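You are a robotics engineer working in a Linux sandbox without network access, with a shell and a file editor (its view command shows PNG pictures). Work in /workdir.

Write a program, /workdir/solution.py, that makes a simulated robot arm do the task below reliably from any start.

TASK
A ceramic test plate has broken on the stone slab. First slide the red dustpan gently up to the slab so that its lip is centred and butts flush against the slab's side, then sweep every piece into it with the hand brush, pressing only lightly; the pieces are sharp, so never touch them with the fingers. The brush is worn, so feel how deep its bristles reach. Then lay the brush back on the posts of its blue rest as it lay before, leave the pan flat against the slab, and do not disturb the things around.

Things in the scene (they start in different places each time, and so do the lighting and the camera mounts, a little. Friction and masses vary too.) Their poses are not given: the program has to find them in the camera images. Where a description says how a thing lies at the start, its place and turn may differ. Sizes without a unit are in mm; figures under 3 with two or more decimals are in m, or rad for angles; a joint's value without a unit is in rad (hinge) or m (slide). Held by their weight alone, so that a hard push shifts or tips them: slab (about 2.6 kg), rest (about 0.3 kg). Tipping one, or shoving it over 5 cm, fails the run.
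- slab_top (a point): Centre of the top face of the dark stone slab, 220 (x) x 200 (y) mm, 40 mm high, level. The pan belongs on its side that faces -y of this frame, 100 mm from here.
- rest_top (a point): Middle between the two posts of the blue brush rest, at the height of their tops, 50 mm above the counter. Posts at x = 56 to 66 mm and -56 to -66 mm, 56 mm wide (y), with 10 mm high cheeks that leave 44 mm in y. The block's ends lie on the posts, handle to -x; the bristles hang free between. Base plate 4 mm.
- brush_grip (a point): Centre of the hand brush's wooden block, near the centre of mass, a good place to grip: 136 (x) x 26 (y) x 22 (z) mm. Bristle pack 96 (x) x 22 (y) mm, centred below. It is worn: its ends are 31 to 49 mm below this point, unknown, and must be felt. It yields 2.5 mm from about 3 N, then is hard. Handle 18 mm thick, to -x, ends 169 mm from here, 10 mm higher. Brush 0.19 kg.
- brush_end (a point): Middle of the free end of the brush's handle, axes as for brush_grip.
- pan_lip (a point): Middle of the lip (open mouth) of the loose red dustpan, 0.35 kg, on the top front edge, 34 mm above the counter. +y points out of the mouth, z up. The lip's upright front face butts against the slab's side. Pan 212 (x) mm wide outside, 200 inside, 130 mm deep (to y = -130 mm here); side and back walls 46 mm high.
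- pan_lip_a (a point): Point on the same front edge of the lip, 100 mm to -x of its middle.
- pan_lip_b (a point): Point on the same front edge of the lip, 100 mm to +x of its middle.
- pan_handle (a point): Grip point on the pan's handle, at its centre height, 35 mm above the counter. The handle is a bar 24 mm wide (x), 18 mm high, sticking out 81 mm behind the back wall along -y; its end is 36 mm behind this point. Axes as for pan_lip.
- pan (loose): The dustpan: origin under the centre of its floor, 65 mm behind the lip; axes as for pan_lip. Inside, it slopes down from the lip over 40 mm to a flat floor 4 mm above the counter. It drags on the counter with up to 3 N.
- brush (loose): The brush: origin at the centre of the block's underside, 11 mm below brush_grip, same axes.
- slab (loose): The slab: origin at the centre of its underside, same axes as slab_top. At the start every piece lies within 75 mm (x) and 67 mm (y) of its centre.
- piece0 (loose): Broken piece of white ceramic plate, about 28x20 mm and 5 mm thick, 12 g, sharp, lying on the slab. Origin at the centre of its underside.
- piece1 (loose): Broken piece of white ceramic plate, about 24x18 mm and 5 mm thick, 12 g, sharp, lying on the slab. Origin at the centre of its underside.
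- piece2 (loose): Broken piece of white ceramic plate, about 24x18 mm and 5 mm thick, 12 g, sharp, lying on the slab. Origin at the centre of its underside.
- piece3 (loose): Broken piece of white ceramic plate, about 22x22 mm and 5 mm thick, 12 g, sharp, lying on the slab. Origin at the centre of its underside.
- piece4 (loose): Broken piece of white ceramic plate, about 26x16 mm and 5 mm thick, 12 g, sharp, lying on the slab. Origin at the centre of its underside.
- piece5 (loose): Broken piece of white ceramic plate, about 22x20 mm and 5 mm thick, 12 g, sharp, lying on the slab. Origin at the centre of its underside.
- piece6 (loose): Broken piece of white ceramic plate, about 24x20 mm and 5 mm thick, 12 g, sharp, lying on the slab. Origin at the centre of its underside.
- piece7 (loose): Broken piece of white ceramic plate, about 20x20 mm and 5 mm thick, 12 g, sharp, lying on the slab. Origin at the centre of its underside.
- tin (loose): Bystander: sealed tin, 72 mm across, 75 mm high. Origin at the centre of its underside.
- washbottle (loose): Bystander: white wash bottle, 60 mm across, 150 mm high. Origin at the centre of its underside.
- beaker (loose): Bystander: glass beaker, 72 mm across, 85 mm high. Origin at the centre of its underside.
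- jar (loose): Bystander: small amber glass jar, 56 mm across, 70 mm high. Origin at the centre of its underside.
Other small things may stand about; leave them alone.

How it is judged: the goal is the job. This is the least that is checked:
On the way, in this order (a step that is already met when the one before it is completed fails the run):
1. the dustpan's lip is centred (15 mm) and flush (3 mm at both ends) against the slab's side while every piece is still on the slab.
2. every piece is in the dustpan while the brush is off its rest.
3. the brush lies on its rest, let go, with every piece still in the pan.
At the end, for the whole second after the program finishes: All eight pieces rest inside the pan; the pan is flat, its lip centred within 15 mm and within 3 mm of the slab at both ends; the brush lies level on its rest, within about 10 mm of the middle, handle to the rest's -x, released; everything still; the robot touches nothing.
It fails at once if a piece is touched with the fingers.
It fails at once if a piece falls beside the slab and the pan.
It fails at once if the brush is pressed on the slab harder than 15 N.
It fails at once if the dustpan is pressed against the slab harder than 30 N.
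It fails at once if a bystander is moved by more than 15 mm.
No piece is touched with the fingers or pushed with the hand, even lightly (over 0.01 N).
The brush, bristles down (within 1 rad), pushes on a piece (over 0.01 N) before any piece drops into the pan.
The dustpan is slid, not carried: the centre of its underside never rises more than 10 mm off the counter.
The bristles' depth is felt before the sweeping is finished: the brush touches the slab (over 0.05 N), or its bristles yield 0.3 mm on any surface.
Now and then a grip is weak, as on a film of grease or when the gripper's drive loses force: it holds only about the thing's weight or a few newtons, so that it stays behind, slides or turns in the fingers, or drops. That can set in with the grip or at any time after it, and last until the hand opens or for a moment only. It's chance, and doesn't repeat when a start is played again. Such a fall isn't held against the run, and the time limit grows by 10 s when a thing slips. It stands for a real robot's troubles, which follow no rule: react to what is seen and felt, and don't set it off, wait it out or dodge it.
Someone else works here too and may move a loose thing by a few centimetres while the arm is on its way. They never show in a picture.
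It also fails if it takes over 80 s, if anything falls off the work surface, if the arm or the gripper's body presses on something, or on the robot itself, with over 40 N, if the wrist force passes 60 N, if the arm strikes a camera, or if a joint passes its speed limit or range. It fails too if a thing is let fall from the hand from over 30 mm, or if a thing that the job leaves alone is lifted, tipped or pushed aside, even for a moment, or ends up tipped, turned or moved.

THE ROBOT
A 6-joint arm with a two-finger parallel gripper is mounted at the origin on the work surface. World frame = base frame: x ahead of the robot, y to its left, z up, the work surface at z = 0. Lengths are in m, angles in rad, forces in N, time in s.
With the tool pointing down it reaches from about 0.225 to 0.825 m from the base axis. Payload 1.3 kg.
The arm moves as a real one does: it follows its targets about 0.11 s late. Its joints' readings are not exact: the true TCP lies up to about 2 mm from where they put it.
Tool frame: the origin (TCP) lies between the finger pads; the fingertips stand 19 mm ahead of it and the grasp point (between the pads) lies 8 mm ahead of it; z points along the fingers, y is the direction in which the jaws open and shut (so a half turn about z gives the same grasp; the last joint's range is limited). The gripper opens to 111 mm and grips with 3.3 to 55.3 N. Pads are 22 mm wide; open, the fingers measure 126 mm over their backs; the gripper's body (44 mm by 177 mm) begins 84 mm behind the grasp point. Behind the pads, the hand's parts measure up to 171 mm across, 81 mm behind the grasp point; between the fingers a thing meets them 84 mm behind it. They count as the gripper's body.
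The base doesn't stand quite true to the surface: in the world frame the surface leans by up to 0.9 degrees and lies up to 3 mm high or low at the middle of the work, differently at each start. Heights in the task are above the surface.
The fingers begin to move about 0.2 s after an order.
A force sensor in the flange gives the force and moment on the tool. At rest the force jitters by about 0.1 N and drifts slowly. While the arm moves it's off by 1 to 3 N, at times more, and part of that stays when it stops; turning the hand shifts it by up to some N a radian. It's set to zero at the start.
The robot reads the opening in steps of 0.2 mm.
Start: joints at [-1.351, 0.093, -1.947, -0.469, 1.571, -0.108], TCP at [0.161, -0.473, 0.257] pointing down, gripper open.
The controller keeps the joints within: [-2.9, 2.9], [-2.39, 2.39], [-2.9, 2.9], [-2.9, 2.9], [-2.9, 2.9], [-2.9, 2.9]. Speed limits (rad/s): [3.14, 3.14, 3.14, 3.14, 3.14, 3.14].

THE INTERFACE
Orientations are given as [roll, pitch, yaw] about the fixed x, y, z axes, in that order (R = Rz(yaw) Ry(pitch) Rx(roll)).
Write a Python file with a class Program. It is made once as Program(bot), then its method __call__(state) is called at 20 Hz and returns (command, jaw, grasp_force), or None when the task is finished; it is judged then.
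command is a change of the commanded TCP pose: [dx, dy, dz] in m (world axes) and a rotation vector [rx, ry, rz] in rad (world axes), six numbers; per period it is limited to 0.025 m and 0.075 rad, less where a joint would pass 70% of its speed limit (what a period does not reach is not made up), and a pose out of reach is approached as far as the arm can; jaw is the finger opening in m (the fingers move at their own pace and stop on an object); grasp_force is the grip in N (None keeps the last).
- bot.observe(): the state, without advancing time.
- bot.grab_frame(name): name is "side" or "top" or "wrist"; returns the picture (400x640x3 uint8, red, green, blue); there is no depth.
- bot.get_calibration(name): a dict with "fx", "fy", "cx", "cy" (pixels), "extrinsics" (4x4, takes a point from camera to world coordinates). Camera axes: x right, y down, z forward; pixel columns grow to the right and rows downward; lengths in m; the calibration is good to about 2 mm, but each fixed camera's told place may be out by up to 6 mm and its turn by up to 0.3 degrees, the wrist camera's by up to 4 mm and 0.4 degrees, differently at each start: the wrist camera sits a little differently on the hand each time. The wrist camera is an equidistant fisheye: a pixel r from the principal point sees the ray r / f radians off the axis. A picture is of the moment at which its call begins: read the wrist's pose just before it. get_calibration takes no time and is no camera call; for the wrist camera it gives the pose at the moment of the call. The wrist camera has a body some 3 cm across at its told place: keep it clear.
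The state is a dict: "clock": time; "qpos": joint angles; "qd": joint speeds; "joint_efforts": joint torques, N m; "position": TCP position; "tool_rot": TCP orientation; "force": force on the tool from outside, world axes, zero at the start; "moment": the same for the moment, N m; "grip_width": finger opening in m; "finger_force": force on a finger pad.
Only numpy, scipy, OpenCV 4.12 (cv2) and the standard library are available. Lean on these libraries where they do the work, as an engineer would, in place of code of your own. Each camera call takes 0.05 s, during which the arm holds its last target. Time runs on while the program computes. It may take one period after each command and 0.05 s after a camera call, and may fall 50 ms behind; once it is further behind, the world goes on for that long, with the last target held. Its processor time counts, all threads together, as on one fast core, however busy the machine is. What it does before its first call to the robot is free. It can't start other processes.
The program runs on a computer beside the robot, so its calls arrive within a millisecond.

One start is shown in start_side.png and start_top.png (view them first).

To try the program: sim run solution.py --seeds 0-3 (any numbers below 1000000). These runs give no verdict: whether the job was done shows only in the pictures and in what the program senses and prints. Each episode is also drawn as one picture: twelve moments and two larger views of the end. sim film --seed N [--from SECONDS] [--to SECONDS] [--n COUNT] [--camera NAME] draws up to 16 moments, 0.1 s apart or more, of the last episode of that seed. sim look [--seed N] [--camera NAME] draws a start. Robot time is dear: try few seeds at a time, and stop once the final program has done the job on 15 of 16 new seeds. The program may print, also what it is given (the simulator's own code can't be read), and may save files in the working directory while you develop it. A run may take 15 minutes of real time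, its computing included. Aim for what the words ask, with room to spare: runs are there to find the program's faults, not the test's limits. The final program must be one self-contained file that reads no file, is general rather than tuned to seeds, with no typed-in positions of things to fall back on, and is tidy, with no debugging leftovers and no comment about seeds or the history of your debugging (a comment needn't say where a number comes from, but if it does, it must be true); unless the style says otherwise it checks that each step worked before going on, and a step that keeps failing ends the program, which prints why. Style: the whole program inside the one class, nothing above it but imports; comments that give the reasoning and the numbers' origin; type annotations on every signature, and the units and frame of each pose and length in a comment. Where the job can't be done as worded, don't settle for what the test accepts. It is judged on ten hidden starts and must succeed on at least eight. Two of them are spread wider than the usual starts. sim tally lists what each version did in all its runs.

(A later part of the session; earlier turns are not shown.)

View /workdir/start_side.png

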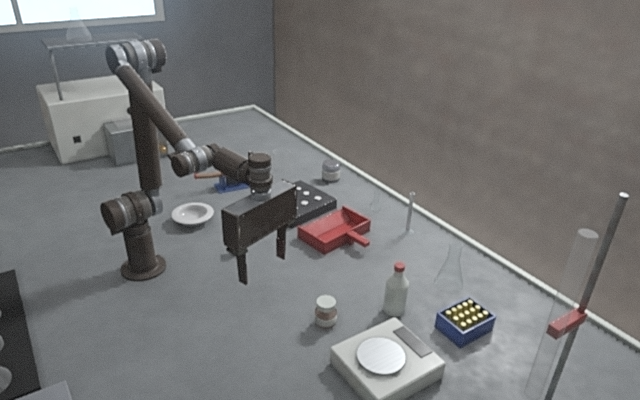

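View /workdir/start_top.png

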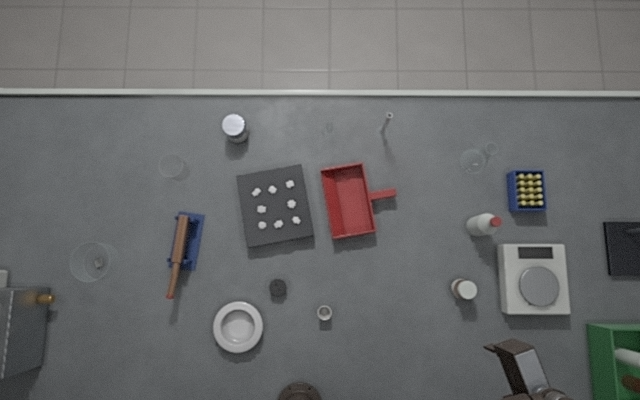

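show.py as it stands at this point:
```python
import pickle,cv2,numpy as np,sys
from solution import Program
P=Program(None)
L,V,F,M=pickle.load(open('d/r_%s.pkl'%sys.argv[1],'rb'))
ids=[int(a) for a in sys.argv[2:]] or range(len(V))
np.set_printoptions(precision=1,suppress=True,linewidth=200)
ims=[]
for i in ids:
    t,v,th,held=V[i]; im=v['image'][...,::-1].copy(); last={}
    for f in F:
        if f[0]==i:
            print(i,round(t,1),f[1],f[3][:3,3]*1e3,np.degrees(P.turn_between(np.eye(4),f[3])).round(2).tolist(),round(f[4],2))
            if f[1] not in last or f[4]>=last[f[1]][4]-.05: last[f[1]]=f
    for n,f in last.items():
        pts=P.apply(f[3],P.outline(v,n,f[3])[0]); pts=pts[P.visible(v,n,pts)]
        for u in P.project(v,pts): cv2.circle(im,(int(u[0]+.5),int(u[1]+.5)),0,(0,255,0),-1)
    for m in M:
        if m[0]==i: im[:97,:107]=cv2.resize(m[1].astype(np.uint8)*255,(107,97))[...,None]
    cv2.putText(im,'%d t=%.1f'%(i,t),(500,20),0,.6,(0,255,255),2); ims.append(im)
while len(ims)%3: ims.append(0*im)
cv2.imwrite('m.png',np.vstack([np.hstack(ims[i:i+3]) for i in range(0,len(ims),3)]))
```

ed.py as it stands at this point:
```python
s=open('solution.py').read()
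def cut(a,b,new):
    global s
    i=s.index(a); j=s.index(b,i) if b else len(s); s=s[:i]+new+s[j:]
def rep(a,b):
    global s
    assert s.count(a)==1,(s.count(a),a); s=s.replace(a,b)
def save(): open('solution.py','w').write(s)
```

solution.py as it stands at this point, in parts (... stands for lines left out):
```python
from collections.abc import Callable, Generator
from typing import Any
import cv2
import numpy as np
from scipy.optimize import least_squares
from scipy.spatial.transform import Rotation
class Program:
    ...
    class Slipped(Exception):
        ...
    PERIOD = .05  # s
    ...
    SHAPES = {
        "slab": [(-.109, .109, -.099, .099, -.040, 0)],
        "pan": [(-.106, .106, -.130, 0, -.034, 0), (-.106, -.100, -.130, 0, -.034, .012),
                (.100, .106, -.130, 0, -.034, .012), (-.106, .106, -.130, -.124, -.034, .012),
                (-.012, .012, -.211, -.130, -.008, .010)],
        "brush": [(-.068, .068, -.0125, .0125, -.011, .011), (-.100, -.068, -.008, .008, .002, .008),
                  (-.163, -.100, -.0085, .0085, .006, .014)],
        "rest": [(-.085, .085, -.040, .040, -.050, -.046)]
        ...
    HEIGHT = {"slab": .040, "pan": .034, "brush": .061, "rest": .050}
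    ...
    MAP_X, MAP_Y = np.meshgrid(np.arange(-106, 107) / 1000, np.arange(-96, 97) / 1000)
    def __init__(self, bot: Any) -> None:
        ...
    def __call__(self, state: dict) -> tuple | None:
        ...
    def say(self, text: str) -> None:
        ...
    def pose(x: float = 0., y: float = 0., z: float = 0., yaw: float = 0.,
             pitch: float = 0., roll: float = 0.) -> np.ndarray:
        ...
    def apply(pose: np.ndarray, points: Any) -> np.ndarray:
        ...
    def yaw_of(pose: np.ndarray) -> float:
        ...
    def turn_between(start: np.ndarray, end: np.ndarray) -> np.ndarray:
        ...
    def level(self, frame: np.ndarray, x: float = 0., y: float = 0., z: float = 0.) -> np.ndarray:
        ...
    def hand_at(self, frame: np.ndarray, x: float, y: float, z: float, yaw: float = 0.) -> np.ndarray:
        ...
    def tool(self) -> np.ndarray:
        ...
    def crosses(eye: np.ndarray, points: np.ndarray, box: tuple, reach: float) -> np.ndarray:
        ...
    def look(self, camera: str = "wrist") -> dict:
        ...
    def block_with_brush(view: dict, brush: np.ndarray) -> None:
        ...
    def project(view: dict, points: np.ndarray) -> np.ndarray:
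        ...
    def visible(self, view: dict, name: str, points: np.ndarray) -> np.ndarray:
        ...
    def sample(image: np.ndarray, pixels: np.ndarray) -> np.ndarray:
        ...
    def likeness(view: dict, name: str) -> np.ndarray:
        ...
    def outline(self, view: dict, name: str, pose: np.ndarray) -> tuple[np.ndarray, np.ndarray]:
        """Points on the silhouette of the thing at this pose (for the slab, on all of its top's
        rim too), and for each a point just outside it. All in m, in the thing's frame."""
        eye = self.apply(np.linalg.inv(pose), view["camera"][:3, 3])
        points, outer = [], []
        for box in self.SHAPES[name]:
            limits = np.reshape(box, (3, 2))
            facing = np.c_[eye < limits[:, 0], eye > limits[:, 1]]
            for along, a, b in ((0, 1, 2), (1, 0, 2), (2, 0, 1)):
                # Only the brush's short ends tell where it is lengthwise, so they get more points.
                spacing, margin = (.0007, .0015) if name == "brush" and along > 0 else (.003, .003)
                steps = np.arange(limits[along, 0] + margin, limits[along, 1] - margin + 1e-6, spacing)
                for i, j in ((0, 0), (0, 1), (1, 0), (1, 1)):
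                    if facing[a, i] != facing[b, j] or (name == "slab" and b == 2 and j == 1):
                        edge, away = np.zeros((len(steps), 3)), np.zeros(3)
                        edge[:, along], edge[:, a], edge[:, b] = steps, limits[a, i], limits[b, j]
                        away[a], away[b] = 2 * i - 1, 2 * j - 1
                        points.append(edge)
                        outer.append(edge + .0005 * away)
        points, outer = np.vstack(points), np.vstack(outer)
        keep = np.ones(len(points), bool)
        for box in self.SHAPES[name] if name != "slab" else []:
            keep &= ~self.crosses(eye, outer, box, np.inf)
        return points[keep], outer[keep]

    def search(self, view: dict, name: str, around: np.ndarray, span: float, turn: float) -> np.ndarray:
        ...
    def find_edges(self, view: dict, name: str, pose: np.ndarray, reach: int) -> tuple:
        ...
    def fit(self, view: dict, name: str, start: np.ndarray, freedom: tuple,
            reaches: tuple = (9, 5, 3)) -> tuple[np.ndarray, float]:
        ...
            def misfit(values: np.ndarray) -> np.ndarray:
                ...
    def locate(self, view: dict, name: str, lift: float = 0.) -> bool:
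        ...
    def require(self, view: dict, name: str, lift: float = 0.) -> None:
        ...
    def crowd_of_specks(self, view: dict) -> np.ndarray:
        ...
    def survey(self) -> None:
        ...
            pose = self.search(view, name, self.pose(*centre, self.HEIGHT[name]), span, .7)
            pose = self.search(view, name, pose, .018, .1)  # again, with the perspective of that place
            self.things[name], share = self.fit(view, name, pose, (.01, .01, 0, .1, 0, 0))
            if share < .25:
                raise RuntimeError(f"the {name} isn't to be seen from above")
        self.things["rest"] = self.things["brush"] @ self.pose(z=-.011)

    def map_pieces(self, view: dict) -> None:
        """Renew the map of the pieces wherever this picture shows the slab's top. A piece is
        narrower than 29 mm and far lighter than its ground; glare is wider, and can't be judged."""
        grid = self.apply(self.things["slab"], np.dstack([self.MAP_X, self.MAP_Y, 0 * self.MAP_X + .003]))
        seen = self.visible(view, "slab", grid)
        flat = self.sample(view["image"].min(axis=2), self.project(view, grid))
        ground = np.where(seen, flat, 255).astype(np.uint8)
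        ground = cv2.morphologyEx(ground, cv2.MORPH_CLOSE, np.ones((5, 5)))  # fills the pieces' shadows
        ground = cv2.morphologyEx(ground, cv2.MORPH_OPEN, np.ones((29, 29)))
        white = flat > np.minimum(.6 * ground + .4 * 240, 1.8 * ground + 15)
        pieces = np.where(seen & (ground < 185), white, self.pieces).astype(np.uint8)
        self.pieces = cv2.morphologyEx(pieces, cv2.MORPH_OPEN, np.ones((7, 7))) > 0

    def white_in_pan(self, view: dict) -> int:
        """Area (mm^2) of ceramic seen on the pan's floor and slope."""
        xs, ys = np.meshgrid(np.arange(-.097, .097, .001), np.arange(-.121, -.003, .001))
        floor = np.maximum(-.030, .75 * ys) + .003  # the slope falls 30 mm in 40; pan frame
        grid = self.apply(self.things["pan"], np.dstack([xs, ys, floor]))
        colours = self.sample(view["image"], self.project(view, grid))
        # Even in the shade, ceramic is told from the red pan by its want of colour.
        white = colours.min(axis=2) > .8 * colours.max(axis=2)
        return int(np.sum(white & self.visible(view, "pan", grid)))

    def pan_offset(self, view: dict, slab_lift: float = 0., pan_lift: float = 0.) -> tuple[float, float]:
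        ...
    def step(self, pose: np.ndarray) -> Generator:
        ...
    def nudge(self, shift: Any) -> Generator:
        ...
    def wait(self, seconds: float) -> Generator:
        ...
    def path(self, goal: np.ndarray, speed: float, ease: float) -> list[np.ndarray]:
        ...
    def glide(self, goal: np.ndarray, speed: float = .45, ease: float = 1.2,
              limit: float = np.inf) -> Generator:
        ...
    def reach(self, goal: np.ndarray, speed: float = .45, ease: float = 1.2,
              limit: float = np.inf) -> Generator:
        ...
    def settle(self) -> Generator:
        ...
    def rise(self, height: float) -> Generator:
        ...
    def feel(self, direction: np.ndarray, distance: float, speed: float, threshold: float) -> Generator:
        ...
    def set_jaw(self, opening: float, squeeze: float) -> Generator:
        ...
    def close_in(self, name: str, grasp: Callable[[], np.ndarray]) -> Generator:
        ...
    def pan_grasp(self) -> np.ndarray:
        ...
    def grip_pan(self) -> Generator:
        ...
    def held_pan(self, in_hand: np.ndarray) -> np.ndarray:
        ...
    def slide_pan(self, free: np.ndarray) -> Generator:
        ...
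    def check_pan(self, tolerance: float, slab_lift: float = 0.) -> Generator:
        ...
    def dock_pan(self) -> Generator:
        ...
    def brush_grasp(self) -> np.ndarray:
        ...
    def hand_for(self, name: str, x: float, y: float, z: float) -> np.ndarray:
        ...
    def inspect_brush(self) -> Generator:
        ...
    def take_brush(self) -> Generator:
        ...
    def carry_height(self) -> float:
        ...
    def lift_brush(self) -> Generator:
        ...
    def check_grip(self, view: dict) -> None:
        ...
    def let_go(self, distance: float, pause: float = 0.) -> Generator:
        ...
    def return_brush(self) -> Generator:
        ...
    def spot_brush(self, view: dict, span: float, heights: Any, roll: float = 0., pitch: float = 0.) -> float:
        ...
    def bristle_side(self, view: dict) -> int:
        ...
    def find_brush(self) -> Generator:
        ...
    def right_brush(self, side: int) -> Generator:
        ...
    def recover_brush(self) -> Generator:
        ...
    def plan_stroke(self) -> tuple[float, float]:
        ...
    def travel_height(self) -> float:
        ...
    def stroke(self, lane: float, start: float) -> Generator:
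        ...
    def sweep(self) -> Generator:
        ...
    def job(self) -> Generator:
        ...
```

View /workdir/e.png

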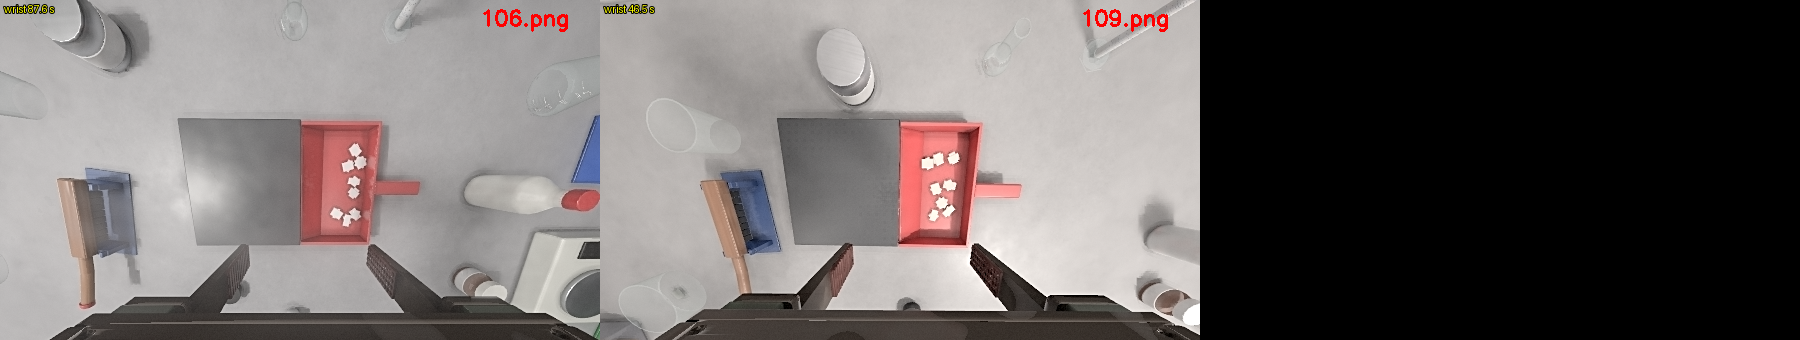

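```bash
cd /workdir && export OMP_NUM_THREADS=1 OPENBLAS_NUM_THREADS=1; python3 show.py 81962 6 16 17 18 19 20 22 23 25 | grep -E "slab|pan"
```

View /workdir/m.png

```text
6 14.1 slab [559.5   9.5  43.5] [0.0, 0.0, -1.04] 0.98
6 14.1 pan [557.5 -89.8  33.1] [0.0, 0.0, -0.98] 0.98
16 28.1 slab [558.6  12.4  43.5] [0.0, 0.0, -1.38] 0.88
16 28.1 slab [558.6  12.4  43.5] [0.0, 0.0, -1.37] 0.87
16 28.1 slab [558.6  12.4  43.5] [0.0, 0.0, -1.38] 0.88
16 28.1 pan [556.8 -89.   33.1] [0.0, 0.0, -0.99] 1.0
18 36.5 slab [558.4   9.8  43.5] [0.0, 0.0, -1.39] 0.57
18 36.5 slab [558.4   9.8  43.5] [0.0, 0.0, -1.4] 0.55
18 36.5 slab [558.4   9.8  43.5] [0.0, 0.0, -1.4] 0.53
18 36.5 pan [556.4 -87.3  33.1] [0.0, 0.0, -0.39] 1.0
20 45.0 slab [558.4   9.8  43.5] [0.0, 0.0, -1.4] 0.52
20 45.0 slab [558.4   9.8  43.5] [0.0, 0.0, -1.43] 0.51
20 45.0 slab [558.4   9.8  43.5] [0.0, 0.0, -1.43] 0.51
20 45.0 pan [556.5 -87.6  33.1] [0.0, 0.0, -0.59] 1.0
23 53.4 slab [558.4   9.8  43.5] [0.0, 0.0, -1.44] 0.55
23 53.4 slab [558.4  10.   43.5] [0.0, 0.0, -1.49] 0.55
23 53.4 slab [558.4   9.8  43.5] [0.0, 0.0, -1.41] 0.55
23 53.4 pan [556.5 -88.   33.1] [0.0, 0.0, -0.76] 1.0
25 61.6 slab [558.4   9.8  43.5] [0.0, 0.0, -1.42] 0.54
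25 61.6 slab [558.4   9.9  43.5] [0.0, 0.0, -1.47] 0.53
25 61.6 slab [558.4   9.9  43.5] [0.0, 0.0, -1.47] 0.53
25 61.6 pan [556.6 -87.8  33.1] [0.0, 0.0, -0.69] 1.0
```

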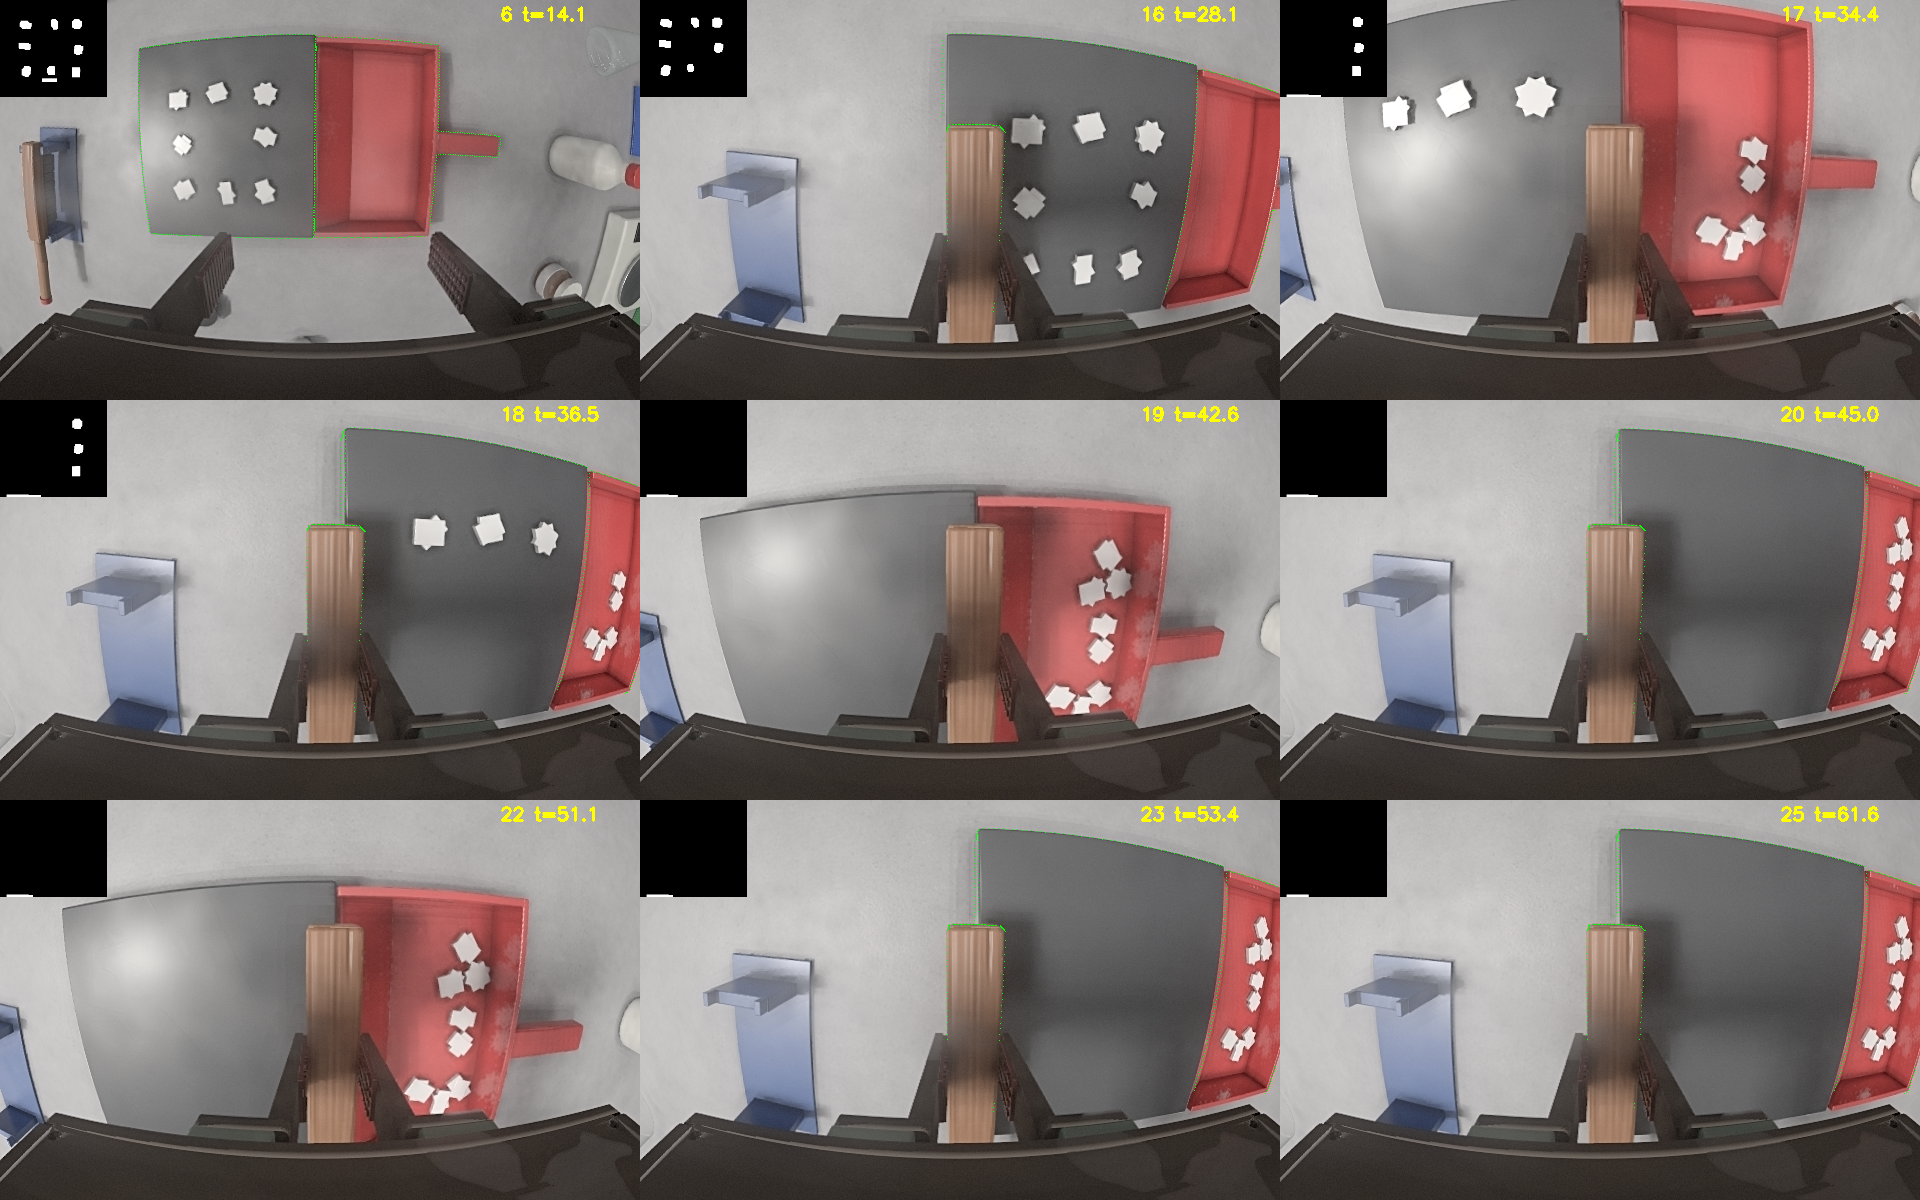

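```bash
cd /workdir && export OMP_NUM_THREADS=1 OPENBLAS_NUM_THREADS=1; cp solution.py old.py; cat > e3.py <<'EOF'
from ed import *
rep('''        seen = self.visible(view, "slab", grid)
        flat =''','''        seen = self.visible(view, "slab", grid)
        flat =''')
cut('''    def map_pieces(''','''    def white_in_pan(''','''    def map_pieces(self, view: dict) -> None:
        """Renew the map of the pieces wherever this picture shows the slab's top. A piece is
        narrower than 29 mm and far lighter than its ground; glare is wider, and can't be judged."""
        slab, cells = self.things["slab"], np.dstack([self.MAP_X, self.MAP_Y, 0 * self.MAP_X + .003])
        grid, eye = self.apply(slab, cells), self.apply(np.linalg.inv(slab), view["camera"][:3, 3])
        # A slanting look near a free edge may pass the slab and meet the light counter: judge a
        # cell only if that wouldn't happen even with the slab 4 mm lower.
        seen = self.visible(view, "slab", grid)
        seen &= self.crosses(eye, cells, (-.11, .11, -.2, .1, -.04, -.004), np.inf)
        flat = self.sample(view["image"].min(axis=2), self.project(view, grid))
        ground = np.where(seen, flat, 255).astype(np.uint8)
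        ground = cv2.morphologyEx(ground, cv2.MORPH_CLOSE, np.ones((5, 5)))  # fills the pieces' shadows
        ground = cv2.morphologyEx(ground, cv2.MORPH_OPEN, np.ones((29, 29)))
        # The hand's shadow dims a piece, so less is asked where one was seen before.
        white = flat > np.minimum(.6 * ground + .4 * 240, np.where(self.pieces, 1.3, 1.8) * ground + 15)
        pieces = np.where(seen & (ground < 185), white, self.pieces).astype(np.uint8)
        self.pieces = cv2.morphologyEx(pieces, cv2.MORPH_OPEN, np.ones((7, 7)), borderValue=0) > 0

''')
rep('''            facing = np.c_[eye < limits[:, 0], eye > limits[:, 1]]
''','''            # A side of the slab that is seen nearly edge-on blurs into the rim, so it's left out.
            grazing = .02 * (name == "slab")
            facing = np.c_[eye < limits[:, 0] - grazing, eye > limits[:, 1] + grazing]
''')
save()
EOF
python3 e3.py; cat > replay.py <<'EOF'
import pickle,glob,numpy as np,cv2,importlib
import old,solution
rows=[]
for f in sorted(glob.glob('d/r_*.pkl')):
    L,V,F,M=pickle.load(open(f,'rb')); print(f)
    for mod in (old,solution):
        P=mod.Program(None); out=[]; ims=[]
        for i,_,slab in M:
            t,v,th,h=V[i]; P.things['slab']=slab
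            k=max(int(np.argmin([abs(l[0]['clock']-t) for l in L]))-1,0)
            if 'stroke' in L[k][3]: P.pieces&=np.abs(P.MAP_X-(np.linalg.inv(slab)@v['tool']@h)[0,3])>.048
            P.map_pieces(dict(v)); out.append('%d/%d'%(cv2.connectedComponents(P.pieces.astype(np.uint8))[0]-1,P.pieces.sum())); ims.append(cv2.copyMakeBorder(P.pieces[::2,::2].astype(np.uint8)*255,1,1,1,1,0,value=128))
        sh=[]
        for i in sorted({x[0] for x in F if x[1]=='slab' and x[0]>0}):
            x=[x for x in F if x[0]==i and x[1]=='slab'][0]; v=dict(V[i][1]); P.things['slab']=x[2]
            p,s=P.fit(v,'slab',x[2],x[5],(4,3,3)); sh.append('%.2f'%s)
        print('   ',' '.join(out),'|',' '.join(sh))
        if mod is solution and ims: rows.append(np.hstack((ims+[0*ims[0]]*15)[:15]))
cv2.imwrite('m.png',np.vstack(rows))
EOF
python3 replay.py
```

View /workdir/m.png

```text
d/r_21033.pkl
    8/2728 8/2729 3/984 3/1036 0/0 0/0 0/0 | 0.94 1.00 0.91 0.87 0.78 0.99
    8/2778 8/2744 3/1013 3/1036 0/0 0/0 0/0 | 0.94 1.00 0.91 0.87 0.78 0.99
d/r_33241.pkl
     | 
     | 
d/r_44001.pkl
    8/2747 8/2741 3/1090 3/1087 0/0 0/0 0/0 | 0.91 1.00 0.95 0.95 0.94 0.99
    8/2881 8/2785 3/1126 3/1126 0/0 0/0 0/0 | 0.91 1.00 0.95 0.95 0.94 0.99
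d/r_52496.pkl
    8/2704 8/2702 3/1092 3/1057 0/0 0/0 0/0 | 0.98 0.99 0.98 0.99 0.98 0.99
    8/2864 8/2752 3/1152 3/1060 0/0 0/0 0/0 | 0.98 0.99 0.98 0.99 0.98 0.99
d/r_52971.pkl
    8/2634 8/2719 3/978 3/906 0/0 0/0 0/0 | 1.00 0.94 0.99 1.00 0.99 0.85
    8/2689 8/2767 3/978 3/945 0/0 0/0 0/0 | 1.00 0.94 0.99 1.00 0.99 0.87
d/r_58626.pkl
    8/2655 8/2791 3/1177 3/1199 0/0 0/0 0/0 | 0.88 0.83 0.89 0.87 0.68 0.80
    8/2670 8/2856 3/1205 3/1200 0/0 0/0 0/0 | 0.88 0.83 0.89 0.87 0.68 0.80
d/r_60523.pkl
    8/2738 8/2631 3/1025 3/1047 0/0 0/0 0/0 | 0.94 0.97 0.96 0.87 0.88 0.84 0.90
    8/2816 8/2673 3/1058 3/1074 0/0 0/0 0/0 | 0.94 0.97 0.96 0.87 0.88 0.84 0.90
d/r_64313.pkl
    8/2825 8/2738 3/1124 3/968 0/0 0/0 0/0 | 0.46 0.84 0.86 0.82 0.62 0.72
    8/2923 8/2765 3/1149 3/973 0/0 0/0 0/0 | 0.46 0.84 0.86 0.82 0.62 0.72
d/r_65259.pkl
    8/2802 8/2736 3/1001 3/1000 0/0 0/0 0/0 | 0.40 0.95 0.99 0.99 0.95 0.99
    8/2823 8/2781 3/1004 3/1002 0/0 0/0 0/0 | 0.40 0.95 0.99 0.99 0.95 0.99
d/r_81962.pkl
    9/2732 8/2762 7/2165 4/1321 4/1348 1/292 1/292 1/256 1/256 1/220 1/220 1/180 1/180 1/170 0/0 | 0.94 0.98 0.88 0.57 0.52 0.56 0.55 0.54 0.54 0.59 0.98
    9/2740 8/2893 8/2639 3/1001 3/1041 0/0 0/0 0/0 0/0 0/0 0/0 0/0 0/0 0/0 0/0 | 0.94 0.98 0.88 0.89 0.87 0.87 0.87 0.87 0.87 0.87 0.98
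```

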